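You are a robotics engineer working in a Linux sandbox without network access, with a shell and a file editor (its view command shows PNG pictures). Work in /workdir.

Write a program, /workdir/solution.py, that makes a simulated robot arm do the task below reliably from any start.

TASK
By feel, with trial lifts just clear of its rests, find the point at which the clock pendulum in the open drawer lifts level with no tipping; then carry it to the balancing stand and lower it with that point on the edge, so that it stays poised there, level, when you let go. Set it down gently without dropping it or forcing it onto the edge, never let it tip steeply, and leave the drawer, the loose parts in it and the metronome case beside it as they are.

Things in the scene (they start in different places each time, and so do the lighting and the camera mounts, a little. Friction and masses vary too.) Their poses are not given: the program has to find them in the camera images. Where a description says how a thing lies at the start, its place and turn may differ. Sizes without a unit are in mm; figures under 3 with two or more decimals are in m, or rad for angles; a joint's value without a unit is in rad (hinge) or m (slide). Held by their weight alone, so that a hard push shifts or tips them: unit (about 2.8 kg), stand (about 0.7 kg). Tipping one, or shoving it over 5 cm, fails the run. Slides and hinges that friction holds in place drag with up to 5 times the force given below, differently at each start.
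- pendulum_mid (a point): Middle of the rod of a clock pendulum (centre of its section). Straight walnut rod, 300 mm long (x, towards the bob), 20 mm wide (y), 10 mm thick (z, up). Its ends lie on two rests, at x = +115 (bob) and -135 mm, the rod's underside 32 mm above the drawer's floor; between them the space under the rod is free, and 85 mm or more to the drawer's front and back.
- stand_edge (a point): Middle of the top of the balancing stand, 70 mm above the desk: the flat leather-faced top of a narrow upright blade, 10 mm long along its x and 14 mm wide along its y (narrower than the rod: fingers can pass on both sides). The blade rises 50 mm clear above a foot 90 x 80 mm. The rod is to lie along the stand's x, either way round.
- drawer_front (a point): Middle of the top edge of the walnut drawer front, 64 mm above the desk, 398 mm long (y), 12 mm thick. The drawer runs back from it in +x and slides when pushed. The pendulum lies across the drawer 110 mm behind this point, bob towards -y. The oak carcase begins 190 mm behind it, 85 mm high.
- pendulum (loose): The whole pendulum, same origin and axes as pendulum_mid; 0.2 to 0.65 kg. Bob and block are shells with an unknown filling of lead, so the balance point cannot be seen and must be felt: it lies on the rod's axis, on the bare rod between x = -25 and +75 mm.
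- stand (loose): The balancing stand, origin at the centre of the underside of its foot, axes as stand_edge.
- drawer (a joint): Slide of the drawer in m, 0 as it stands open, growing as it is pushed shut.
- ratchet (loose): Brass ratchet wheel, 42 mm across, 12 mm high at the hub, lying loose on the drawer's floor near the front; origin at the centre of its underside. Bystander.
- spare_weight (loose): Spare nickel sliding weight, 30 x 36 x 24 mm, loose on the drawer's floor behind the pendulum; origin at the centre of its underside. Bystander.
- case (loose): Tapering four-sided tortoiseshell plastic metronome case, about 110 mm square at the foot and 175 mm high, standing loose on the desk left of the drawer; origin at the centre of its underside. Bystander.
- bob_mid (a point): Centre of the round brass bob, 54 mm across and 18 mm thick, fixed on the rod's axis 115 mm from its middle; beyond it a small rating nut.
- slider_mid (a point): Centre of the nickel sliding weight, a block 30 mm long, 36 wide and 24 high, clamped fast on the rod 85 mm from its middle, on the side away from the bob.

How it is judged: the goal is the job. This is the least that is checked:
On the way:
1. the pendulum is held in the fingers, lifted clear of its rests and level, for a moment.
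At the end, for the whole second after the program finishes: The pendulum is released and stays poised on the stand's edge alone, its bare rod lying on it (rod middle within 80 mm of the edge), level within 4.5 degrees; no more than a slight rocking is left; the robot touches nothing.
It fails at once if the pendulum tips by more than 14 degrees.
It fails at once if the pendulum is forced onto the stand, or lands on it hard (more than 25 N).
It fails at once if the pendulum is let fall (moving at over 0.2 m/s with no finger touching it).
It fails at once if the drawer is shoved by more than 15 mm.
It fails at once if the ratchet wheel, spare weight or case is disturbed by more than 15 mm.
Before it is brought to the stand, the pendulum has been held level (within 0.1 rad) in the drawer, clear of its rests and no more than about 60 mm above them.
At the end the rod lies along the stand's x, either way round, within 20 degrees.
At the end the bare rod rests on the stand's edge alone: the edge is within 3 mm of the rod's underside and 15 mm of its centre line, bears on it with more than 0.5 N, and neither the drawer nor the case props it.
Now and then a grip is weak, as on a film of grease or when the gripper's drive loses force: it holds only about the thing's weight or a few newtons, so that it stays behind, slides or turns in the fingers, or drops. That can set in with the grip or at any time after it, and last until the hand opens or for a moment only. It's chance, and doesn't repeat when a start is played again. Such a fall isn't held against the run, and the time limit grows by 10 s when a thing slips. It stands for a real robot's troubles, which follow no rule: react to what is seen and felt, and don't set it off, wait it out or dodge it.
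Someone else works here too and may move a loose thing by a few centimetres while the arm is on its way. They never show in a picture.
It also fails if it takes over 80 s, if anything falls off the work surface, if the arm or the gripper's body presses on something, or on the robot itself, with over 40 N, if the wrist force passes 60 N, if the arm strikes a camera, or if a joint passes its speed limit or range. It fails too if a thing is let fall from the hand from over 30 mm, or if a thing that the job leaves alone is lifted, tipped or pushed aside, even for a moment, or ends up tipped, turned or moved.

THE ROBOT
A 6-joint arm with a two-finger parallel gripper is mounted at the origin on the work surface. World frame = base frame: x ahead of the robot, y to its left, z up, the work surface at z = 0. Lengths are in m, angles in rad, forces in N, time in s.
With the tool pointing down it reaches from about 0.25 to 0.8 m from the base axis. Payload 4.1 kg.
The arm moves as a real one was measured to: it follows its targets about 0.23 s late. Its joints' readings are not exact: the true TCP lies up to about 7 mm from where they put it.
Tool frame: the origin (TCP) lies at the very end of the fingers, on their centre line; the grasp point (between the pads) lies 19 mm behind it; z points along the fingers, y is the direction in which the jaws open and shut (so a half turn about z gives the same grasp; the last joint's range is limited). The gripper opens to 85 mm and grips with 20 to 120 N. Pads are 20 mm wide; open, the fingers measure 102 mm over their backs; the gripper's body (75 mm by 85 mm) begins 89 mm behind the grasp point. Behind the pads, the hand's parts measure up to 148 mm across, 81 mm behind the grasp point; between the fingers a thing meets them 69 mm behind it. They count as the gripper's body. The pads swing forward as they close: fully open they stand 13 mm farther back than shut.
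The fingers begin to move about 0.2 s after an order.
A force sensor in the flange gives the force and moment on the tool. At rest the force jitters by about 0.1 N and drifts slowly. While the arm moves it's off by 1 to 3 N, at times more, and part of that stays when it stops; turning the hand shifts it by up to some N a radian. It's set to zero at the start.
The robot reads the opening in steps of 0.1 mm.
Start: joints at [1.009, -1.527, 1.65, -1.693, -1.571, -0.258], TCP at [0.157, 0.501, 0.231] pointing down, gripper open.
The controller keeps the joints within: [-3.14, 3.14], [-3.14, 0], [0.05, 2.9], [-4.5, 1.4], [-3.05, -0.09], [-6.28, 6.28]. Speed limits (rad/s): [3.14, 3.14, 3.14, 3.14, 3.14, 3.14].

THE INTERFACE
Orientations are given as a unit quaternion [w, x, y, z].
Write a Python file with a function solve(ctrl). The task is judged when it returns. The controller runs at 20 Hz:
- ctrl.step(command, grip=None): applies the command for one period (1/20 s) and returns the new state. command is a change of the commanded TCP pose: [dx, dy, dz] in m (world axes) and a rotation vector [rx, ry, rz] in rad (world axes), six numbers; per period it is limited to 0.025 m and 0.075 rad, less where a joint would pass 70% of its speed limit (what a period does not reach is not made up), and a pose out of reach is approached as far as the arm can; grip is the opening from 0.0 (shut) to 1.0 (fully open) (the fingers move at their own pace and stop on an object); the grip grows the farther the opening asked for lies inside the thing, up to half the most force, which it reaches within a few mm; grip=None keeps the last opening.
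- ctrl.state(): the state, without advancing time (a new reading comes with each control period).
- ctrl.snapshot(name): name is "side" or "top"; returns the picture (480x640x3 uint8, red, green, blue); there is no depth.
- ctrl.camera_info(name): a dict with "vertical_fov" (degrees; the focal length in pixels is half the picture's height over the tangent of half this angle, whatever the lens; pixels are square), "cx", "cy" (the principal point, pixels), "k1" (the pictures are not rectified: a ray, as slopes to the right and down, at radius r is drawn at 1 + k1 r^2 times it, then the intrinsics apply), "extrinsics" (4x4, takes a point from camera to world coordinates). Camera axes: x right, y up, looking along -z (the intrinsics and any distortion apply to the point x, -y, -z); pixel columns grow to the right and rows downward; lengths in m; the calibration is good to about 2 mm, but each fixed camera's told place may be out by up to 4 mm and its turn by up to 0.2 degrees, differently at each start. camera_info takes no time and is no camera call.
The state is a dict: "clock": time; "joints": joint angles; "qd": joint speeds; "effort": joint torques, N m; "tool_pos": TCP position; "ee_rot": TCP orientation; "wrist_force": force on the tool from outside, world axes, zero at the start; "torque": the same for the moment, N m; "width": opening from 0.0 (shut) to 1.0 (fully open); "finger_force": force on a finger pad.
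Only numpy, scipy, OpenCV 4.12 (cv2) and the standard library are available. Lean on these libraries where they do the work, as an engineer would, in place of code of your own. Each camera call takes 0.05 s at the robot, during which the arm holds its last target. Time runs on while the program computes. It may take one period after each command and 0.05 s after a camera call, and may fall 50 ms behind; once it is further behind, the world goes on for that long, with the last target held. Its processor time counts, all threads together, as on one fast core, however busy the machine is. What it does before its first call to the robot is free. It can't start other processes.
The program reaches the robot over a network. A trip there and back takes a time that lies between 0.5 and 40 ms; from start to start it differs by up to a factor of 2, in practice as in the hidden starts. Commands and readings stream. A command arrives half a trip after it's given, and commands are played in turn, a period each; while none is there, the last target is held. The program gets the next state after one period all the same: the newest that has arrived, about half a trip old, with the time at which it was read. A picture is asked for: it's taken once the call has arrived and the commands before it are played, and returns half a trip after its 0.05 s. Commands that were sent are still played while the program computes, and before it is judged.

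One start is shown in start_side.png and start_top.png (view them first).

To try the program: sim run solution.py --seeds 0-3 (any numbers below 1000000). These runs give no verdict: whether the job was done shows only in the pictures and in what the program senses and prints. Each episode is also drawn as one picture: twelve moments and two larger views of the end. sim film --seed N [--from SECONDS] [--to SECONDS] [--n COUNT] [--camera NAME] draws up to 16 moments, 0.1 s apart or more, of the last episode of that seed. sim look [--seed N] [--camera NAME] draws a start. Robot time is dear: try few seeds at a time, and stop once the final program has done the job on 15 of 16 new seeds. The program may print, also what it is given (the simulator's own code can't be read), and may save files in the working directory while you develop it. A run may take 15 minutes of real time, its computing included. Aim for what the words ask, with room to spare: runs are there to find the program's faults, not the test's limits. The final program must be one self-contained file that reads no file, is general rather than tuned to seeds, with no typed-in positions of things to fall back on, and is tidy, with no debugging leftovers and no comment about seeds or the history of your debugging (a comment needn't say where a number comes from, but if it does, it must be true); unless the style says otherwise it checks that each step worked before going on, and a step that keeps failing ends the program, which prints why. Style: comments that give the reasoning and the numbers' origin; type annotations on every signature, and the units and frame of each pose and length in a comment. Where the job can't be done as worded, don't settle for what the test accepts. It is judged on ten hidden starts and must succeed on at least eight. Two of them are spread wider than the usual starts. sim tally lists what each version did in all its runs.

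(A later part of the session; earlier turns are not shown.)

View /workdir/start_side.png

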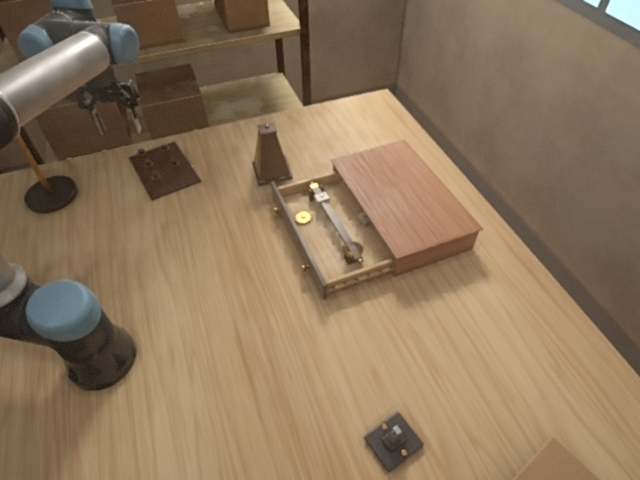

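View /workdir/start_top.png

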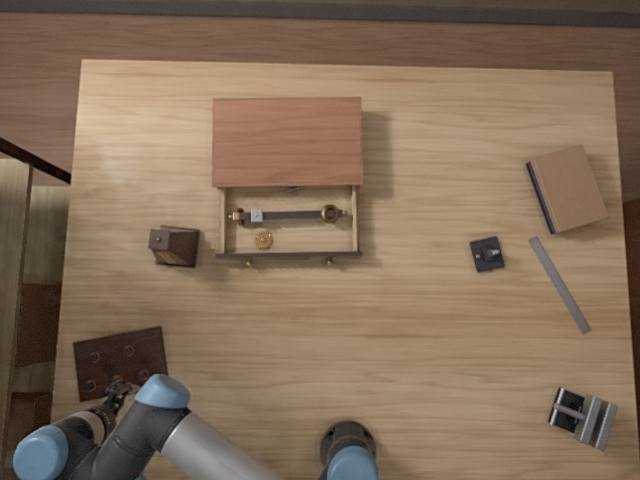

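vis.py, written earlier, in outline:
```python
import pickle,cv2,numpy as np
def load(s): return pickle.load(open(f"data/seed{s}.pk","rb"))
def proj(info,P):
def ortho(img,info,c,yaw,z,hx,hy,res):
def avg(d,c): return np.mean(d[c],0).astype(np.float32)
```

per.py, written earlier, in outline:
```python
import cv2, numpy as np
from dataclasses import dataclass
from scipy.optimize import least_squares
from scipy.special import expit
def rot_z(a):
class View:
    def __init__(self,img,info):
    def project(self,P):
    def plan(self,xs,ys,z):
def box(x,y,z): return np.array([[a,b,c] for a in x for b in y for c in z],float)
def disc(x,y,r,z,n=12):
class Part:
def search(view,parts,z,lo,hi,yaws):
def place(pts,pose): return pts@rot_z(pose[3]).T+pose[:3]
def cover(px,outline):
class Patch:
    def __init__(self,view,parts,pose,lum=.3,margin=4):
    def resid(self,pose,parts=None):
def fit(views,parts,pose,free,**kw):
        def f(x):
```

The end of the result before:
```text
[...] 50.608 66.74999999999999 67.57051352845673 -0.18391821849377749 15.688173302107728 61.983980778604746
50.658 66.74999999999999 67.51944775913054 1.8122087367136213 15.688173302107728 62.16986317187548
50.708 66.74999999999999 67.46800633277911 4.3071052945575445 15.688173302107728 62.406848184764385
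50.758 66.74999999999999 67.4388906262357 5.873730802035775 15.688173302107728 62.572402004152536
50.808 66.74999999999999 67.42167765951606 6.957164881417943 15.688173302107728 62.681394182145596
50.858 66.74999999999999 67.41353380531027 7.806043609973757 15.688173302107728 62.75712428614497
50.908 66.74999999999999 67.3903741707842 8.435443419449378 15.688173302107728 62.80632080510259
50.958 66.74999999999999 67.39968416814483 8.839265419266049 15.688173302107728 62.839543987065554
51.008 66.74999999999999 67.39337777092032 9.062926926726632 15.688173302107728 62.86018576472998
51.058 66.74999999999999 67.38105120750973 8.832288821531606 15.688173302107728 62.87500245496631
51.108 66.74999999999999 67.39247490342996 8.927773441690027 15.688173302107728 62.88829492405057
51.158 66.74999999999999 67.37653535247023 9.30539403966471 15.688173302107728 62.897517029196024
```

```bash
cd /workdir; cat > t5.py <<'E'
from vis import load,ortho
from per import *
import pickle
co=pickle.load(open("coarse.pk","rb")); A=[]
for s in (0,2,3,9,14,16):
    d=load(s); v=View(d["top"][0],d["top_info"]); p=co[s][0][1].copy(); p[2]=.051; p,q=fit([v],PEND,p,[0,1,3])
    im=ortho(d["top"][0],d["top_info"],p[:2]+rot_z(p[3])[:2,1]*.1,p[3],.085,.25,.27,.001)[...,::-1].copy()
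    for x in (-200,0,200): cv2.line(im,(250+x,0),(250+x,540),(0,255,0))
    for y in (-110,0,80,300): cv2.line(im,(0,370-y),(500,370-y),(0,255,0))
    A.append(im)
cv2.imwrite("a.png",np.vstack([np.hstack(A[:3]),np.hstack(A[3:])]))
E
python3 t5.py
```

View /workdir/a.png

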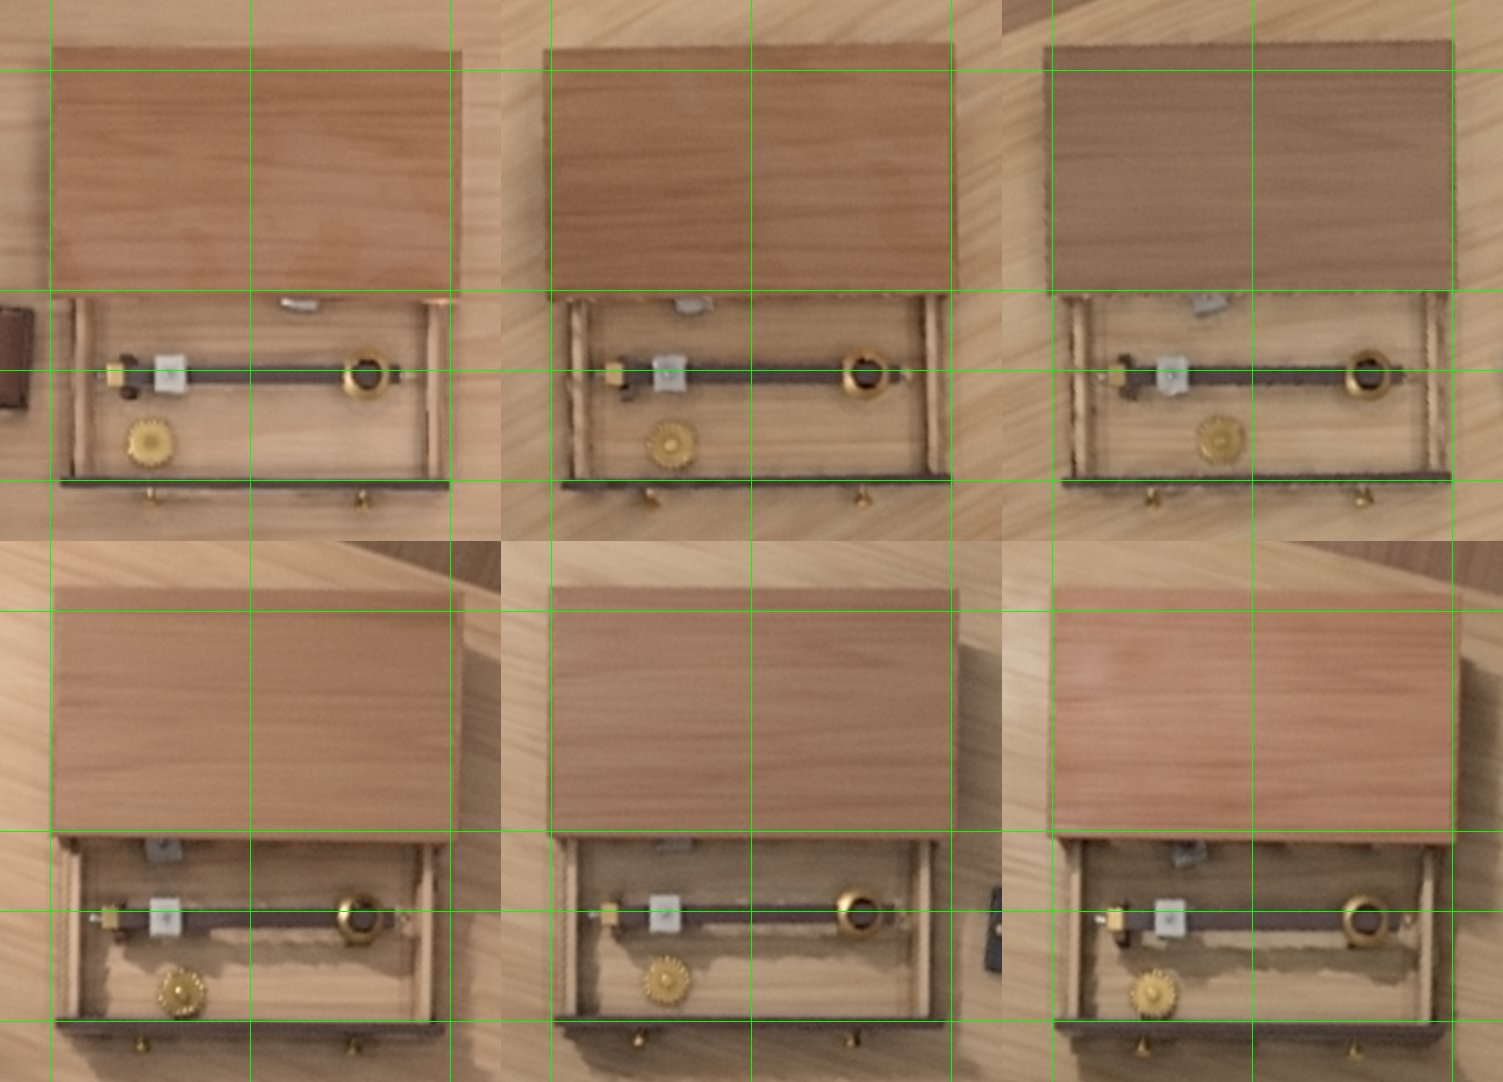

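```bash
cd /workdir; cat > solution.py <<'E'
"""Find a clock pendulum's balance point by feel and poise it on the balancing stand.

1. Fit 3-D models of the pendulum and the stand to the two camera pictures.
2. Lift the rod just clear of its rests; moment / weight says how far the balance point lies
   from the fingers. Set down, regrip there, and repeat until it lifts without a moment.
3. Carry it to the stand. Cameras and arm disagree by more than half the 10 mm edge, so the
   edge is felt: the rod, pitched a little each way, touches one rim of it and then the other.
4. Lower the balance point midway between the rims, ease the fingers open, and look.

Units are m, rad, N, N m and s. Positions, forces and moments are in the world (base) frame
unless a comment says otherwise. A "pose" is [x, y, z, yaw, pitch]: a world position, the
heading of the thing's x axis, and its pitch (positive when that axis points downhill). The
hand's pose is the TCP's position with the yaw and pitch of the rod it holds, x towards the bob.
"""
from dataclasses import dataclass
from typing import Any, Optional, Sequence

import cv2
import numpy as np
from scipy.optimize import least_squares
from scipy.spatial.transform import Rotation
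from scipy.special import expit

Array = np.ndarray
X, Y, Z, YAW, PITCH = range(5)  # indices into a pose

# Sizes from the task description, m.
ROD_WIDTH = 0.020
ROD_HALF_HEIGHT = 0.005
EDGE_HEIGHT = 0.070  # above the desk
EDGE_LENGTH = 0.010
STROKE = 0.085  # full opening of the jaws
GRASP_DEPTH = 0.019  # the middle of the pads lies this far behind the TCP
BALANCE_RANGE = (-0.025, 0.075)  # pendulum x
LIGHTEST = 0.2 * 9.81  # N

# Sizes measured in pictures or by touch, m.
REST_HEIGHT = 0.051  # world z of the rod's axis on its rests
UNIT_BOX = np.array([[-0.212, -0.118], [0.212, 0.330]])  # drawer unit, resting pendulum's x, y

# Working choices.
OPENING = 0.046  # m; 13 mm of play each side of the rod, yet clear of the loose parts
GRIP_LIMIT = 0.070  # pendulum x; beyond it a pad could meet the bob, which begins at 0.088
TRIAL_LIFT = 0.010  # m; a rod that turned in the fingers could tip by about 7 degrees at most
BALANCED = 0.004  # m between fingers and balance point; far inside the 20 mm pads
TRAVEL_HEIGHT = 0.215  # TCP z; 40 mm above the metronome case
CARRY_HEIGHT = 0.105  # TCP z; 20 mm above the carcase
PROBE_PITCH = np.radians(2.0)  # lifts one rim of the edge 0.35 mm clear of the rod
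PROBE_FORCE = 7.0  # N; enough to place a contact within about 1 mm, far below the 25 N limit
TIME_LIMIT = 80.0
PERIOD = 0.05
SETTLE = 0.4  # s; the arm follows 0.23 s late and is within 0.1 mm or so after this


class Setback(Exception):
    """A step did not work; the message says why."""


def turn(pose: Array) -> Array:
    """Rotation matrix from a pose's own axes to the world's."""
    return Rotation.from_euler("ZY", pose[YAW:]).as_matrix()


def place(points: Array, pose: Array) -> Array:
    """Points (m) from a pose's own frame to the world."""
    return points @ turn(pose).T + pose[:3]


def shifted(pose: Array, along: float = 0.0, across: float = 0.0, up: float = 0.0) -> Array:
    """The pose moved horizontally along and across its heading, and vertically (m)."""
    c, s = np.cos(pose[YAW]), np.sin(pose[YAW])
    return pose + [along * c - across * s, along * s + across * c, up, 0.0, 0.0]


def altered(pose: Array, index: int, value: float) -> Array:
    """A copy of the pose with one coordinate replaced."""
    result = pose.copy()
    result[index] = value
    return result


def in_heading(vector: Array, yaw: float) -> Array:
    """A world vector's horizontal part as (along, across) a heading."""
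    c, s = np.cos(yaw), np.sin(yaw)
    return vector[..., :2] @ np.array([[c, -s], [s, c]])


def wrap(angle: float) -> float:
    """The same angle in [-pi, pi)."""
    return (angle + np.pi) % (2 * np.pi) - np.pi


# ------------------------------------------------------------------------------ arm model

# Denavit-Hartenberg rows (angle offset, d, a, alpha) of a UR5e, the last d extended to the
# TCP. They reproduce the reported TCP within 1 mm.
DH = [(np.pi, 0.1625, 0.0, np.pi / 2), (0.0, 0.0, -0.425, 0.0), (0.0, 0.0, -0.3922, 0.0),
      (0.0, 0.1333, 0.0, np.pi / 2), (0.0, 0.0997, 0.0, -np.pi / 2), (0.0, 0.3079, 0.0, 0.0)]
# The arm's own weight (N) lumped at frames 2, 3, 5 and 6, fitted to its joint torques at rest.
LINK_WEIGHTS = {2: 55.2, 3: 27.4, 5: 17.6, 6: 7.5}
# A load reading is six joint torques, then the wrist sensor's force and moment. Their
# scatter as measured at rest, the sensor's widened to cover its drift.
LOAD_NOISE = np.r_[[0.013] * 6, [0.4] * 3, [0.015] * 3]


def link_frames(joints: Array) -> Array:
    """World transforms of the base and the six links; 5 is the wrist centre, 6 the TCP."""
    frames = [np.eye(4)]
    for angle, (offset, d, a, alpha) in zip(joints, DH):
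        c, s = np.cos(angle + offset), np.sin(angle + offset)
        ca, sa = np.cos(alpha), np.sin(alpha)
        frames.append(frames[-1] @ np.array(
            [[c, -s * ca, s * sa, a * c], [s, c * ca, -c * sa, a * s], [0, sa, ca, d], [0, 0, 0, 1]]))
    return np.array(frames)


def jacobian(frames: Array, link: int) -> Array:
    """6x6 world-axes Jacobian of a link frame's origin."""
    axes = frames[:6, :3, 2] * (np.arange(6) < link)[:, None]
    return np.vstack([np.cross(axes, frames[link, :3, 3] - frames[:6, :3, 3]).T, axes.T])


class Arm:
    """Moves the hand and feels the load on it."""

    def __init__(self, ctrl: Any) -> None:
        self.ctrl = ctrl
        self.state = ctrl.state()
        self.rotation = Rotation.from_quat(self.state["ee_rot"], scalar_first=True)
        tool_x = self.rotation.apply([1.0, 0.0, 0.0])
        # The commanded hand pose. Tool x points away from the bob, tool z down.
        self.target = np.r_[self.state["tool_pos"], np.arctan2(-tool_x[1], -tool_x[0]), 0.0]
        self.step()

    @property
    def position(self) -> Array:
        """The TCP as read, world, m."""
        return np.asarray(self.state["tool_pos"])

    @property
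    def opening(self) -> float:
        """The gap between the pads as read, m."""
        return self.state["width"] * STROKE

    def step(self, target: Optional[Array] = None, opening: Optional[float] = None) -> None:
        """Command a hand pose and an opening (m) for one period, and take a load reading."""
        target = self.target if target is None else target
        rotation = Rotation.from_euler("ZY", [target[YAW], target[PITCH] + np.pi])
        command = np.r_[target[:3] - self.target[:3], (rotation * self.rotation.inv()).as_rotvec()]
        self.state = self.ctrl.step(command, None if opening is None else opening / STROKE)
        self.target, self.rotation = target.copy(), rotation
        self.frames = link_frames(self.state["joints"])
        own_weight = sum(w * jacobian(self.frames, link)[2] for link, w in LINK_WEIGHTS.items())
        self.load = np.r_[own_weight - self.state["effort"], self.state["wrist_force"], self.state["torque"]]

    def hold(self, seconds: float, opening: Optional[float] = None) -> Array:
        """Keep still; returns the mean load reading."""
        loads = []
        for _ in range(round(seconds / PERIOD)):
            self.step(opening=opening)
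            loads.append(self.load)
        return np.mean(loads, axis=0)

    def path(self, goal: Array, speed: float, turn_from: float = 0.0) -> Array:
        """Poses, one per period, of a smooth straight move peaking at `speed` (m/s).

        The hand turns only after the share `turn_from` of the time, at up to 1.3 rad/s
        (the interface allows 1.5). A smoothstep peaks at 1.5 times its mean rate.
        """
        change = goal - self.target
        seconds = max(0.25, 1.5 * np.linalg.norm(change[:3]) / speed,
                      1.5 * np.linalg.norm(change[YAW:]) / 1.3 / (1 - turn_from))
        share = np.linspace(0, 1, int(seconds / PERIOD) + 2)[1:, None].repeat(5, axis=1)
        share[:, YAW:] = np.clip((share[:, YAW:] - turn_from) / (1 - turn_from), 0, 1)
        return self.target + share ** 2 * (3 - 2 * share) * change

    def move(self, goal: Array, speed: float) -> None:
        """Move through free space to a hand pose."""
        for pose in self.path(goal, speed):
            self.step(pose)

    def nearest_yaw(self, yaw: float) -> float:
        """The heading, unwrapped for the shortest turn that the last joint's range allows."""
        change = wrap(yaw - self.target[YAW])
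        last_joint = self.state["joints"][5] - change
        if abs(last_joint) > 4.2:  # keeps 2 rad of its range in hand for the base's swing
            change += 2 * np.pi * np.sign(last_joint)
        return self.target[YAW] + change

    def load_model(self) -> Array:
        """12x6 matrix from a wrench at the TCP to the load reading it causes.

        The sensor's moment is about the wrist centre, as comparison with the joint torques shows.
        """
        sensor = np.eye(6)
        sensor[3:, :3] = np.cross(self.frames[6, :3, 3] - self.frames[5, :3, 3], np.eye(3)).T
        return np.vstack([jacobian(self.frames, 6).T, sensor])

    def wrench(self, change: Array, parts: Sequence[int] = range(6)) -> Array:
        """The force and moment about the TCP that best explain a change of load reading.

        Only the components in `parts` are solved for; the others are known to be zero.
        """
        model = self.load_model()[:, list(parts)] / LOAD_NOISE[:, None]
        result = np.zeros(6)
        result[list(parts)] = np.linalg.lstsq(model, change / LOAD_NOISE, rcond=None)[0]
        return result

    def descend(self, floor: float, speed: float, tare: Array, force: float) -> bool:
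        """Go straight down to TCP z `floor`; True if pushed up by `force` first.

        On contact the target returns to where the hand is, so the lag adds no more force.
        """
        waited = 0.0
        while waited < SETTLE:
            self.step(altered(self.target, Z, max(floor, self.target[Z] - speed * PERIOD)))
            if self.wrench(self.load - tare)[2] > force:
                self.step(altered(self.target, Z, self.position[Z]))
                return True
            waited += PERIOD * (self.target[Z] <= floor)
        return False


# --------------------------------------------------------------------------------- vision

@dataclass(frozen=True)
class Part:
    """A convex piece of a thing; a model lists them from the hindmost to the foremost."""
    corners: Array  # m, in the thing's frame
    tint: tuple[float, float]  # its typical View.chroma less the desk's, read off pictures


def box(x: Sequence[float], y: Sequence[float], z: Sequence[float]) -> Array:
    """Corners of a box from its ranges (m)."""
    return np.array([[a, b, c] for a in x for b in y for c in z])


def disc(x: float, y: float, radius: float, z: Sequence[float]) -> Array:
    """Corners of an upright twelve-sided prism standing in for a disc (m)."""
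    angles = np.arange(12) * np.pi / 6
    return np.array([[x + radius * np.cos(a), y + radius * np.sin(a), h] for a in angles for h in z])


# Sizes that the task does not give (bob's centre, end cap, foot's height, screws) are from pictures.
PENDULUM = (
    Part(box((-0.150, 0.150), (-0.010, 0.010), (-0.005, 0.005)), (0.2, -0.25)),  # rod
    Part(disc(0.115, 0.0, 0.0275, (-0.005, 0.005)), (-0.2, 0.25)),  # bob
    Part(disc(0.115, 0.0, 0.013, (0.007,)), (0.1, -0.2)),  # its dark centre
    Part(box((-0.100, -0.070), (-0.018, 0.018), (-0.012, 0.012)), (0.4, -0.05)),  # slider
    Part(box((-0.152, -0.134), (-0.011, 0.011), (-0.007, 0.007)), (-0.15, 0.15)),  # brass end cap
)
STAND = (
    Part(box((-0.045, 0.045), (-0.040, 0.040), (0.0, 0.010)), (0.55, -0.1)),  # foot
    Part(disc(0.0, 0.030, 0.006, (0.010, 0.015)), (0.0, 0.1)),  # brass screws, along its y
    Part(disc(0.0, -0.030, 0.006, (0.010, 0.015)), (0.0, 0.1)),
    Part(box((-0.005, 0.005), (-0.007, 0.007), (0.020, 0.070)), (0.4, -0.1)),  # blade
    Part(box((-0.005, 0.005), (-0.007, 0.007), (0.066, 0.070)), (0.4, -0.1)),  # its pale top
)
CELL = 0.004  # m; grid of the coarse search, about 1.5 pixels
REACH = np.array([[0.15, -0.70], [0.90, 0.70]])  # world x, y corners of the area searched
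# From RGB to two colour differences and a weakened brightness, since shadows change only that.
COLOUR_AXES = np.array([[-1.0, 0.0, 1.0], [-1.0, 2.0, -1.0], [0.3, 0.3, 0.3]]).T


class View:
    """One camera's picture, its calibration, and where the robot is in the way."""

    def __init__(self, ctrl: Any, name: str, frames: Array) -> None:
        info = ctrl.camera_info(name)
        self.rgb = ctrl.snapshot(name).astype(np.float32)
        self.extrinsics = np.asarray(info["extrinsics"])
        self.focal = self.rgb.shape[0] / 2 / np.tan(np.radians(info["vertical_fov"]) / 2)
        self.centre = np.array([info["cx"], info["cy"]])
        self.k1 = info["k1"]
        # Log colour ratios, blue over red and green over both, are the same in light and shade.
        red, green, blue = cv2.split(np.log(self.rgb + 8))
        self.chroma = np.dstack([blue - red, 3 * green - 1.5 * (red + blue)])
        self.clear = np.ones(self.rgb.shape[:2], np.uint8)
        self.mask_robot(frames)

    def project(self, points: Array) -> Array:
        """World points (m) to pixels (column, row)."""
        local = (points - self.extrinsics[:3, 3]) @ self.extrinsics[:3, :3]
        slopes = local[..., :2] / local[..., 2:] * [-1, 1]
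        return self.centre + self.focal * slopes * (1 + self.k1 * (slopes ** 2).sum(-1, keepdims=True))

    def mask_robot(self, frames: Array) -> None:
        """Clear the pixels behind the forearm, wrist and hand, drawn as rows of balls."""
        origin, axis = frames[:, :3, 3], frames[:, :3, 2]
        knuckles = origin[6] - 0.09 * axis[6]
        jaw = 0.04 * frames[6, :3, 1]
        limbs = [(origin[2], origin[3], 0.055), (origin[3] - 0.03 * axis[3], origin[4], 0.052),
                 (origin[4] - 0.03 * axis[4], origin[5] + 0.03 * axis[4], 0.052),
                 (origin[5] - 0.03 * axis[5], knuckles, 0.048),
                 (knuckles + jaw, knuckles - jaw, 0.035), (knuckles, origin[6], 0.032)]  # m
        for start, end, radius in limbs:
            balls = np.linspace(start, end, 12)
            depths = (self.extrinsics[:3, 3] - balls) @ self.extrinsics[:3, 2]
            for pixel, depth in zip(self.project(balls), depths):
                cv2.circle(self.clear, (int(pixel[0]), int(pixel[1])), int(self.focal * radius / depth), 0, -1)

    def pixels_near(self, model: Sequence[Part], pose: Array) -> tuple[Array, Array]:
        """Rows and columns of the unhidden pixels on a thing and within 4 pixels of it."""
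        mask = np.zeros_like(self.clear)
        for part in model:
            outline = np.round(self.project(place(part.corners, pose))).astype(np.int32)
            cv2.fillConvexPoly(mask, cv2.convexHull(outline), 1)
        return np.nonzero(cv2.dilate(mask, np.ones((9, 9), np.uint8)) & self.clear)

    def visible_share(self, model: Sequence[Part], pose: Array) -> float:
        """The share of a thing's corners that are in the picture and not behind the robot."""
        corners = np.vstack([part.corners for part in model])
        pixels = self.project(place(corners, pose)).astype(np.float32)
        return float(cv2.remap(self.clear, pixels[None], None, cv2.INTER_NEAREST).mean())


def search(view: View, model: Sequence[Part], height: float, yaws: Array) -> tuple[Array, float]:
    """Coarse pose of a level thing at a world height, and its correlation with the picture."""
    xs, ys = np.arange(*REACH[:, 0], CELL), np.arange(*REACH[:, 1], CELL)
    grid = np.dstack([*np.meshgrid(xs, ys), np.full((len(ys), len(xs)), height)])
    pixels = view.project(grid).astype(np.float32)
    plan = cv2.remap(view.chroma, pixels, None, cv2.INTER_LINEAR, borderMode=cv2.BORDER_REPLICATE)
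    plan -= cv2.blur(plan, (15, 15))  # removes the background's colour
    plan *= cv2.remap(view.clear, pixels, None, cv2.INTER_NEAREST)[..., None]
    energy = (plan ** 2).sum(axis=2)
    half = int(max(np.hypot(*part.corners[:, :2].T).max() for part in model) / CELL) + 4
    best_pose, best_score = np.zeros(5), -1.0
    for yaw in yaws:
        template = np.zeros((2 * half + 1, 2 * half + 1, 2), np.float32)
        for part in model:
            cells = place(part.corners, np.array([0, 0, 0, yaw, 0]))[:, :2] / CELL + half
            cv2.fillConvexPoly(template, cv2.convexHull(np.round(cells * 16).astype(np.int32)), part.tint, shift=4)
        support = cv2.dilate(template.any(axis=2).astype(np.float32), np.ones((7, 7), np.uint8))
        template = (cv2.GaussianBlur(template, (3, 3), 0) - cv2.blur(template, (15, 15))) * support[..., None]
        power = (template ** 2).sum()
        match = sum(cv2.filter2D(plan[..., k], -1, template[..., k]) for k in range(2))
        # A tenth of the template's power in the divisor keeps faint wood grain from scoring.
        scores = match / np.sqrt((cv2.filter2D(energy, -1, support) + 0.1 * power) * power)
        _, score, _, (column, row) = cv2.minMaxLoc(scores)
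        if score > best_score:
            best_pose, best_score = np.array([xs[column], ys[row], height, yaw, 0.0]), score
    return best_pose, best_score


def coverage(pixels: Array, outline: Array) -> Array:
    """How much of each pixel a convex outline covers, its rim blurred as the lens blurs it."""
    hull = outline[cv2.convexHull(outline.astype(np.float32), returnPoints=False)[:, 0]]
    sides = np.roll(hull, -1, axis=0) - hull
    normals = sides[:, ::-1] * [-1, 1] / np.linalg.norm(sides, axis=1, keepdims=True)
    return expit((normals @ pixels.T - (hull * normals).sum(axis=1)[:, None]).min(axis=0) / 0.35)


def misfit(view: View, model: Sequence[Part], pose: Array, pixels: Array, colours: Array) -> Array:
    """Pixel colours less a drawing of the model, each part and the ground in its best colour."""
    layers = np.ones((1, len(pixels)))
    rotation = turn(pose)
    for part in model:
        cover = coverage(pixels, view.project(part.corners @ rotation.T + pose[:3]))
        layers = np.vstack([layers * (1 - cover), cover])
    paint = np.linalg.solve(layers @ layers.T + 1e-3 * np.eye(len(layers)), layers @ colours)
    return (colours - layers.T @ paint).ravel()


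def refine(views: Sequence[View], model: Sequence[Part], pose: Array, free: list[int]) -> tuple[Array, float]:
    """Fit the `free` pose coordinates to sub-pixel accuracy.

    Returns the pose and the share of the colour variance around the thing that it explains.
    """
    units = np.eye(5)[free] * [0.01, 0.01, 0.01, 0.1, 0.1]  # steps that move the outline alike
    patches = []

    def residuals(steps: Array) -> Array:
        return np.concatenate([misfit(v, model, pose + (steps - 1) @ units, p, c) for v, p, c in patches])

    for _ in range(2):  # the second round takes its pixels from around the improved pose
        patches.clear()
        for view in views:
            rows, columns = view.pixels_near(model, pose)
            if len(rows) > 100:
                rgb = view.rgb[rows, columns]
                patches.append((view, np.c_[columns, rows].astype(float), rgb / rgb.mean() @ COLOUR_AXES))
        if not patches:
            return pose, 0.0
        fit = least_squares(residuals, np.ones(len(free)), loss="soft_l1", f_scale=0.1,
                            diff_step=0.02, xtol=5e-3, max_nfev=12)
        pose = pose + (fit.x - 1) @ units
    return pose, 1 - (fit.fun ** 2).sum() / sum(((c - c.mean(axis=0)) ** 2).sum() for _, _, c in patches)


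def likeness(before: Sequence[View], now: Sequence[View], model: Sequence[Part], pose: Array) -> float:
    """Correlation of two looks at what is unhidden of a thing; near 1 if it has not moved."""
    old, new = [], []
    for first, second in zip(before, now):
        rows, columns = second.pixels_near(model, pose)
        both = first.clear[rows, columns] > 0
        if both.sum() > 50:
            for view, samples in ((first, old), (second, new)):
                chroma = view.chroma[rows[both], columns[both]]
                samples.append((chroma - chroma.mean(axis=0)).ravel())
    return float(np.corrcoef(np.concatenate(old), np.concatenate(new))[0, 1]) if old else 1.0


# ------------------------------------------------------------------------------------ job

@dataclass(frozen=True)
class Touch:
    """Where the held pendulum or a finger met the stand."""
    point: Array  # world x, y of the contact, as the arm reads positions
    height: float  # TCP z as read


class Job:
    """The steps of the task, and what they have learnt so far."""

    def __init__(self, ctrl: Any) -> None:
        self.ctrl = ctrl
        self.arm = Arm(ctrl)
        self.lookout = self.arm.target.copy()  # from the start pose the arm hides nothing
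        self.balance = float(np.mean(BALANCE_RANGE))  # pendulum x of the balance point
        self.grip = self.balance  # pendulum x of the fingers
        self.weight = 0.0  # N
        self.empty = self.arm.load  # load reading of the empty hand
        self.rod_rise = GRASP_DEPTH  # m from the TCP up to the held rod's axis
        self.stiffness = 14e3  # N/m of the arm, vertically; measured anew at the stand
        self.rests: Optional[Array] = None  # the pendulum's pose when first seen
        self.stand: list[Optional[Array]] = []  # the stand's pose as each camera sees it
        self.stand_views: list[View] = []

    def say(self, message: str) -> None:
        """Report progress."""
        print(f"{self.arm.state['clock']:5.1f} s  {message}")

    def look(self) -> list[View]:
        """Top and side view of the present moment."""
        return [View(self.ctrl, name, self.arm.frames) for name in ("top", "side")]

    # Finding things

    def find_stand(self, views: list[View]) -> Array:
        """Locate the stand in each camera that sees it; returns the mean pose."""
        rough, score = search(views[0], STAND, 0.010, np.radians(np.arange(-90, 90, 7.5)))
        # The foot is nearly square, so both quarter turns are fitted and the screws decide.
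        pose, quality = max((refine(views[:1], STAND, rough * [1, 1, 0, 1, 1] + [0, 0, 0, quarter, 0], [X, Y, YAW])
                             for quarter in (0.0, np.pi / 2)), key=lambda fit: fit[1])
        if quality < 0.6:  # true fits explain 0.8 or more
            raise Setback(f"the stand is not to be seen (match {score:.2f}, fit {quality:.2f})")
        side, side_quality = refine(views[1:], STAND, pose, [X, Y, YAW])
        seen = side_quality > 0.5 and views[1].visible_share(STAND, side) > 0.7
        self.stand, self.stand_views = [pose, side if seen else None], views
        return np.mean([p for p in self.stand if p is not None], axis=0)

    def find_pendulum(self, views: list[View]) -> Array:
        """Locate the pendulum on its rests; returns its pose."""
        rough, score = search(views[0], PENDULUM, REST_HEIGHT, np.radians(np.arange(0, 360, 5)))
        if score < 0.45:  # true matches score 0.59 or more
            raise Setback(f"the pendulum is not to be seen (match {score:.2f})")
        top, _ = refine(views[:1], PENDULUM, rough, [X, Y, YAW])
        side, _ = refine(views[1:], PENDULUM, top, [X, Y])
        return (top + side) / 2 if np.linalg.norm(side - top) < 0.015 else top

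    # Taking hold

    def reach_for_pendulum(self) -> None:
        """Bring the open fingers down either side of the rod, at the best known balance point."""
        arm = self.arm
        arm.step(opening=OPENING)
        views = self.look()
        pose = self.find_pendulum(views)
        if self.rests is None:
            self.rests = pose
        self.grip = min(self.balance, GRIP_LIMIT)
        hand = shifted(altered(pose, YAW, arm.nearest_yaw(pose[YAW])), along=self.grip, up=-GRASP_DEPTH)
        arm.move(altered(hand, Z, TRAVEL_HEIGHT), 0.45)
        arm.move(shifted(hand, up=0.036), 0.25)  # fingertips 12 mm above the rod
        arm.hold(SETTLE)
        if likeness(views, self.look(), PENDULUM, pose) < 0.6:
            raise Setback("the pendulum has been moved")
        if arm.descend(hand[Z], 0.020, arm.hold(0.15), 4.0):
            raise Setback("a finger met something on the way down to the rod")
        self.rod_rise = GRASP_DEPTH

    def centre_on_rod(self) -> None:
        """Close until one pad feels the rod and centre the hand on it, so that gripping shoves nothing."""
        arm = self.arm
        self.empty = arm.hold(0.7)
        for opening in np.arange(OPENING, ROD_WIDTH, -0.0008):
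            arm.step(opening=opening)
            push = in_heading(arm.wrench(arm.load - self.empty, (0, 1)), arm.target[YAW])[1]
            if abs(push) > 0.3:  # N; below the friction of the lightest pendulum on its rests
                arm.hold(0.25)  # the fingers stop 0.2 s late
                offset = np.sign(push) * max(arm.opening - ROD_WIDTH, 0.0) / 2
                arm.move(shifted(arm.target, across=offset), 0.03)
                arm.hold(0.2)
                self.say(f"centred on the rod by {offset * 1e3:+.1f} mm")
                return

    def close(self) -> None:
        """Grip the rod."""
        self.arm.hold(0.45, opening=0.0)
        if not self.rod_between_pads():
            raise Setback(f"the fingers closed to {self.arm.opening * 1e3:.0f} mm, not on the rod")

    def rod_between_pads(self) -> bool:
        """Whether the opening is the rod's; under the full grip it reads 4 mm less."""
        return ROD_WIDTH - 0.008 < self.arm.opening < ROD_WIDTH + 0.003

    def ease_open(self, seconds: float, opening: float) -> None:
        """Fade the grip, so that the pads' friction lets the rod settle without rocking; then open (m)."""
        for gap in np.linspace(ROD_WIDTH - 0.005, ROD_WIDTH + 0.001, round(seconds / PERIOD)):
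            self.arm.step(opening=gap)
        self.arm.hold(0.3, opening=opening)

    def set_back(self, height: float) -> None:
        """Lower the pendulum until its rests carry it, at most to TCP z `height`, and let go."""
        self.arm.descend(height, 0.007, self.empty, 2.0)
        self.ease_open(0.2, ROD_WIDTH + 0.012)

    def feel_balance(self) -> None:
        """Make trial lifts until the pendulum hangs from its balance point; it stays in the hand."""
        arm = self.arm
        resting = arm.target.copy()
        for _ in range(5):
            self.close()
            arm.move(shifted(resting, up=TRIAL_LIFT), 0.025)
            arm.hold(SETTLE)
            wrench = arm.wrench(arm.hold(0.7) - self.empty, (2, 3, 4))  # a weight pulls straight down
            weight, shift = -wrench[2], 0.0
            if weight < 0.8 * LIGHTEST or not self.rod_between_pads():
                self.say(f"trial lift: only {weight:.1f} N came up; gripping again")
            else:
                offset = in_heading(wrench[3:], resting[YAW])[1] / weight
                self.say(f"trial lift at x = {self.grip * 1e3:.0f} mm: {weight:.2f} N, "
                         f"balance point {offset * 1e3:+.1f} mm off")
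                self.weight, self.balance = weight, self.grip + offset
                shift = np.clip(self.balance, BALANCE_RANGE[0] - 0.010, GRIP_LIMIT) - self.grip
                if abs(shift) < BALANCED:
                    return
            self.set_back(resting[Z])
            resting = shifted(resting, along=shift)
            self.grip += shift
            arm.move(resting, 0.08)
            arm.hold(SETTLE)
            self.empty = arm.hold(0.7)
        self.set_back(resting[Z])
        raise Setback("five trial lifts found no balance point")

    # Carrying

    def clearance(self, hand: Array) -> float:
        """Least distance (m), seen from above, between the drawer unit and the pendulum held at `hand`."""
        outline = np.vstack([part.corners for part in PENDULUM] + [np.linspace([-0.165, 0, 0], [0.165, 0, 0], 34)])
        points = in_heading(place(outline - [self.balance, 0, 0], hand) - self.rests[:3], self.rests[YAW])
        return float(np.maximum(UNIT_BOX[0] - points, points - UNIT_BOX[1]).max(axis=1).min())

    def pose_over(self, stand: Array) -> Array:
        """Hand pose over the edge, the way round that keeps the pendulum clear of the drawer unit."""
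        def cost(option: tuple[Array, float]) -> float:
            hand, skew = option  # 25 mm of room comes first, then squareness, then a short turn
            return (100 * max(0.025 - self.clearance(hand), 0.0) + abs(skew)
                    + 0.01 * abs(hand[YAW] - self.arm.target[YAW]))

        options = [(np.array([*stand[:2], CARRY_HEIGHT, self.arm.nearest_yaw(stand[YAW] + way + skew), 0.0]), skew)
                   for way in (0.0, np.pi) for skew in np.radians([0, -5, 5, -10, 10])]
        return shifted(min(options, key=cost)[0], along=self.grip - self.balance)

    def carry(self, goal: Array, speed: float, turn_from: float = 0.0) -> None:
        """Move with the pendulum, stopping at once if it leaves the fingers."""
        for pose in self.arm.path(goal, speed, turn_from):
            self.arm.step(pose)
            if not self.rod_between_pads():
                raise Setback("the pendulum slipped out of the fingers")

    def bring_to_stand(self) -> None:
        """Carry the pendulum over the stand and line it up so that the fingers straddle the blade."""
        arm = self.arm
        stand = self.find_stand(self.look())
        self.carry(altered(arm.target, Z, CARRY_HEIGHT), 0.12)
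        # The turn starts late, when the long end has drawn away from the metronome case.
        self.carry(self.pose_over(stand), 0.3, turn_from=0.25)
        self.carry(altered(arm.target, Z, EDGE_HEIGHT + 0.010), 0.08)
        arm.hold(SETTLE)
        views = self.look()
        self.say(f"likeness {likeness(self.stand_views, views, STAND, stand):.2f} clearance {self.clearance(arm.target):.3f}")

        # Rod and stand seen by one camera share its errors, and the arm's do not enter at all.
        expected = shifted(np.r_[arm.position, arm.target[YAW:]], along=-self.grip, up=self.rod_rise)
        errors = []
        for view, seen in zip(views, self.stand):
            if seen is not None:
                rod, quality = refine([view], PENDULUM, expected, [X, Y])
                self.say(f"in hand {in_heading(seen - shifted(rod, along=self.balance), rod[YAW]) * 1e3} q {quality:.2f} vis {view.visible_share(PENDULUM, rod):.2f}")
                if quality > 0.4:
                    errors.append(in_heading(seen - rod, rod[YAW])[1])
        if errors:
            self.carry(shifted(arm.target, across=float(np.mean(errors))), 0.03)

    # Feeling for the edge

    def press(self, force: float, seconds: float, tare: Array) -> tuple[Array, Array]:
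        """Just after contact, bring the force from below to `force`; returns the mean wrench and TCP."""
        arm = self.arm
        arm.step(shifted(arm.target, up=(self.weight - force) / self.stiffness))
        arm.hold(0.25)
        wrenches, positions = [], []
        for _ in range(round(seconds / PERIOD)):
            wrenches.append(arm.wrench(arm.load - tare))
            positions.append(arm.position)
            # A tenth of the error per period is well damped with the arm's lag of five periods.
            arm.step(shifted(arm.target, up=0.1 * (wrenches[-1][2] - force) / self.stiffness))
        return np.mean(wrenches, axis=0), np.mean(positions, axis=0)

    def touch(self, start: Array, depth: float) -> Touch:
        """From a hand pose, go down by up to `depth` (m) onto the stand, press lightly, and lift off."""
        arm = self.arm
        self.carry(start, 0.03)
        arm.hold(SETTLE)
        tare = arm.hold(0.5)
        if not arm.descend(start[Z] - depth, 0.005 if depth > 0.01 else 0.003, tare, 1.0):
            raise Setback("the rod found no edge to rest on")
        wrench, tcp = self.press(PROBE_FORCE, 0.6, tare)
        self.carry(altered(arm.target, Z, tcp[Z] + 0.0015), 0.02)
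        # The contact is where the force's line of action crosses the height of the edge.
        force, moment, rise = wrench[:3], wrench[3:], EDGE_HEIGHT - tcp[Z]
        if force[2] < PROBE_FORCE / 2:
            raise Setback("the rod gives way in the fingers")
        point = tcp[:2] + (rise * force[:2] + [-moment[1], moment[0]]) / force[2]
        self.say(f"touch z {tcp[Z]*1e3:.2f} pitch {np.degrees(start[PITCH]):.1f} rel {in_heading(point - tcp[:2], start[YAW])*1e3} abs {in_heading(point, start[YAW])*1e3} F {force}")
        return Touch(point, tcp[Z])

    def first_touch(self, start: Array) -> Touch:
        """Get the rod onto the edge, stepping sideways whenever a fingertip lands on it instead."""
        rod_down = EDGE_HEIGHT + ROD_HALF_HEIGHT - self.rod_rise  # TCP z with the rod on the edge
        for _ in range(4):
            touch = self.touch(start, start[Z] - rod_down + 0.010)
            aside = in_heading(touch.point - start[:2], start[YAW])[1]
            if touch.height < EDGE_HEIGHT - 0.007 or abs(aside) < 0.008:
                return touch
            # The blade has 6 mm of play between the fingers, so 4 mm steps cannot skip it.
            start = shifted(self.arm.target, across=np.copysign(0.004, aside))
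        raise Setback("a fingertip keeps landing on the blade")

    def hanging_offset(self) -> float:
        """How far (m) the balance point hangs from the TCP along the rod, by the wrist joints' torques.

        Unlike the sensor's, their zero holds when the hand turns.
        """
        arm = self.arm
        change = (arm.hold(0.8) - self.empty)[3:5]
        model = arm.load_model()[3:5]
        moment = np.linalg.solve(model[:, 3:5], change + self.weight * model[:, 2])
        return float(in_heading(moment, arm.target[YAW])[1] / self.weight)

    def feel_edge(self) -> Array:
        """Returns the hand pose that has the rod level and its balance point just above the edge's middle."""
        arm = self.arm
        self.stiffness = float(np.clip(self.weight / max(arm.target[Z] - arm.position[Z], 1e-5), 6e3, 25e3))
        # The first touch is made away from the bob, which may lie close to the balance point.
        base = 0.010
        first = self.first_touch(altered(shifted(arm.target, along=base), PITCH, PROBE_PITCH))
        rims = [self.touch(shifted(arm.target, along=-base), 0.006)]
        # Two heights on the same rim give the rod's true slope, however it sits in the fingers.
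        level = PROBE_PITCH - np.arctan2(rims[0].height - first.height, base)
        self.say(f"level {np.degrees(level):.2f} k {self.stiffness:.0f}")
        if abs(level) > PROBE_PITCH / 2:
            rims = [self.touch(altered(shifted(arm.target, up=0.001), PITCH, level + PROBE_PITCH), 0.006)]
        rims.append(self.touch(altered(arm.target, PITCH, level - PROBE_PITCH), 0.006))
        hand = altered(arm.target, PITCH, level)
        far, near = (in_heading(rim.point - hand[:2], hand[YAW])[0] for rim in rims)
        if abs(far - near - EDGE_LENGTH) > 0.005:
            raise Setback(f"the edge felt {(far - near) * 1e3:.0f} mm long")
        self.carry(hand, 0.03)
        arm.hold(SETTLE)
        hang = self.hanging_offset()
        self.say(f"span {(far-near)*1e3:.1f} mid {(far+near)/2*1e3:.1f} hang {hang*1e3:.1f} drawer {(self.balance-self.grip)*1e3:.1f} sag {in_heading(arm.position-hand[:3],hand[YAW])*1e3}")
        sag = in_heading(arm.position - hand[:3], hand[YAW])[0]
        return shifted(hand, along=(far + near) / 2 - sag - (hang + self.balance - self.grip) / 2)

    def poise(self, hand: Array) -> None:
        """Hand the weight over to the edge, let go, and withdraw upwards."""
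        arm = self.arm
        self.carry(hand, 0.03)
        arm.hold(SETTLE)
        tare = arm.hold(0.25)
        if not arm.descend(hand[Z] - 0.005, 0.002, tare, 1.0):
            raise Setback("the rod found no edge to rest on")
        wrench, tcp = self.press(self.weight, 0.4, tare)
        self.say(f"final {wrench} z {tcp[Z]*1e3:.2f}")
        self.ease_open(1.0, OPENING)
        arm.hold(0.2)
        arm.move(shifted(arm.target, up=0.06), 0.12)

    def check_poised(self) -> None:
        """Look at the pendulum from a distance; it must lie level at the height of the edge."""
        arm = self.arm
        expected = shifted(altered(arm.target, Z, EDGE_HEIGHT + ROD_HALF_HEIGHT), along=-self.grip)
        arm.move(np.r_[0.3, 0.05, TRAVEL_HEIGHT, arm.target[YAW], 0.0], 0.45)
        arm.hold(SETTLE)
        pose, quality = refine(self.look(), PENDULUM, expected, [X, Y, Z, YAW, PITCH])
        self.say(f"end {(pose-expected)[:3]*1e3} yaw {np.degrees(pose[YAW]-expected[YAW]):.1f} pitch {np.degrees(pose[PITCH]):.1f} q {quality:.2f}")

    def run(self) -> None:
        """Do the task."""
        self.reach_for_pendulum()
        self.centre_on_rod()
        self.feel_balance()
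        self.bring_to_stand()
        self.poise(self.feel_edge())
        self.check_poised()


def solve(ctrl: Any) -> None:
    """Entry point."""
    cv2.setNumThreads(1)
    job = Job(ctrl)
    try:
        job.run()
    except Setback as setback:
        job.say(f"giving up: {setback}")
E
cat > wrap.txt <<'E'

_solve=solve
def solve(ctrl):
    import pickle,os,sys
    np.set_printoptions(precision=2,suppress=True)
    class C:
        def __init__(s): s.log=[]; s.pics=[]; s.cmd=np.array(ctrl.state()["tool_pos"])
        def state(s): return ctrl.state()
        def camera_info(s,n): return ctrl.camera_info(n)
        def snapshot(s,n):
            im=ctrl.snapshot(n); s.pics.append((n,im,ctrl.camera_info(n),s.log[-1])); return im
        def step(s,c,g=None):
            st=ctrl.step(c,g); s.cmd=s.cmd+c[:3]; s.log.append(dict(st,cmd=s.cmd,tag="")); return st
    c=C()
    try: _solve(c)
    finally: pickle.dump((c.log,c.pics),open("logs/SEED.pk","wb"))
E
cat > go.sh <<'E'
#!/bin/bash
# development runner: logs states and pictures per seed
mkdir -p logs dev
one(){ (cat ${SRC:-solution.py}; sed "s/SEED/$1/" wrap.txt) > dev/d$1.py; sim run dev/d$1.py --seeds $1 > logs/$1.txt 2>&1; }
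for s in "$@"; do one $s; cat logs/$s.txt; done
E
chmod +x go.sh; time ./go.sh 0 3
```

```text
seed 0: ran (37.08 s, 1.02 s of it while the program computed)
  peaks (forces smoothed over 0.04 s; joint_speed as a share of its limit): {'wrist_N': 5.0, 'joint_speed': 0.34}
  printed:
     11.0 s  trial lift at x = 25 mm: 4.20 N, balance point +19.4 mm off
     16.9 s  trial lift at x = 44 mm: 4.25 N, balance point -0.8 mm off
     21.5 s  likeness 0.77 clearance 0.243
     21.5 s  in hand [-2.55  3.03] q 0.70 vis 0.33
     21.5 s  in hand [-0.37  1.23] q 0.48 vis 0.88
     29.6 s  touch z 56.12 pitch 2.0 rel [-1.17 -4.95] abs [-311.32  463.86] F [-1.01  0.88  7.15]
     32.8 s  touch z 56.52 pitch 2.0 rel [1.28 2.59] abs [-318.85  471.35] F [-1.31  1.18  6.81]
     32.8 s  level -0.29 k 11625
     35.8 s  touch z 56.55 pitch -2.3 rel [-15.83   7.55] abs [-335.99  476.29] F [-1.12  1.16  6.25]
     35.8 s  giving up: the edge felt 17 mm long
seed 0 drawn, picture: /workdir/pics/film_24_0.png
1 run
seed 3: ran (19.04 s, 1.03 s of it while the program computed)
  peaks (forces smoothed over 0.04 s; joint_speed as a share of its limit): {'wrist_N': 5.24, 'joint_speed': 0.27}; upsets: ['stand was moved 25 mm at 3.9 s']
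  printed:
     11.4 s  trial lift at x = 25 mm: 5.15 N, balance point +19.2 mm off
     17.3 s  trial lift at x = 44 mm: 5.18 N, balance point +1.4 mm off
     17.3 s  giving up: the stand is not to be seen (match 0.42, fit 0.14)
seed 3 drawn, picture: /workdir/pics/film_25_3.png
1 run

real	0m44.717s
user	0m0.062s
sys	0m0.027s
```

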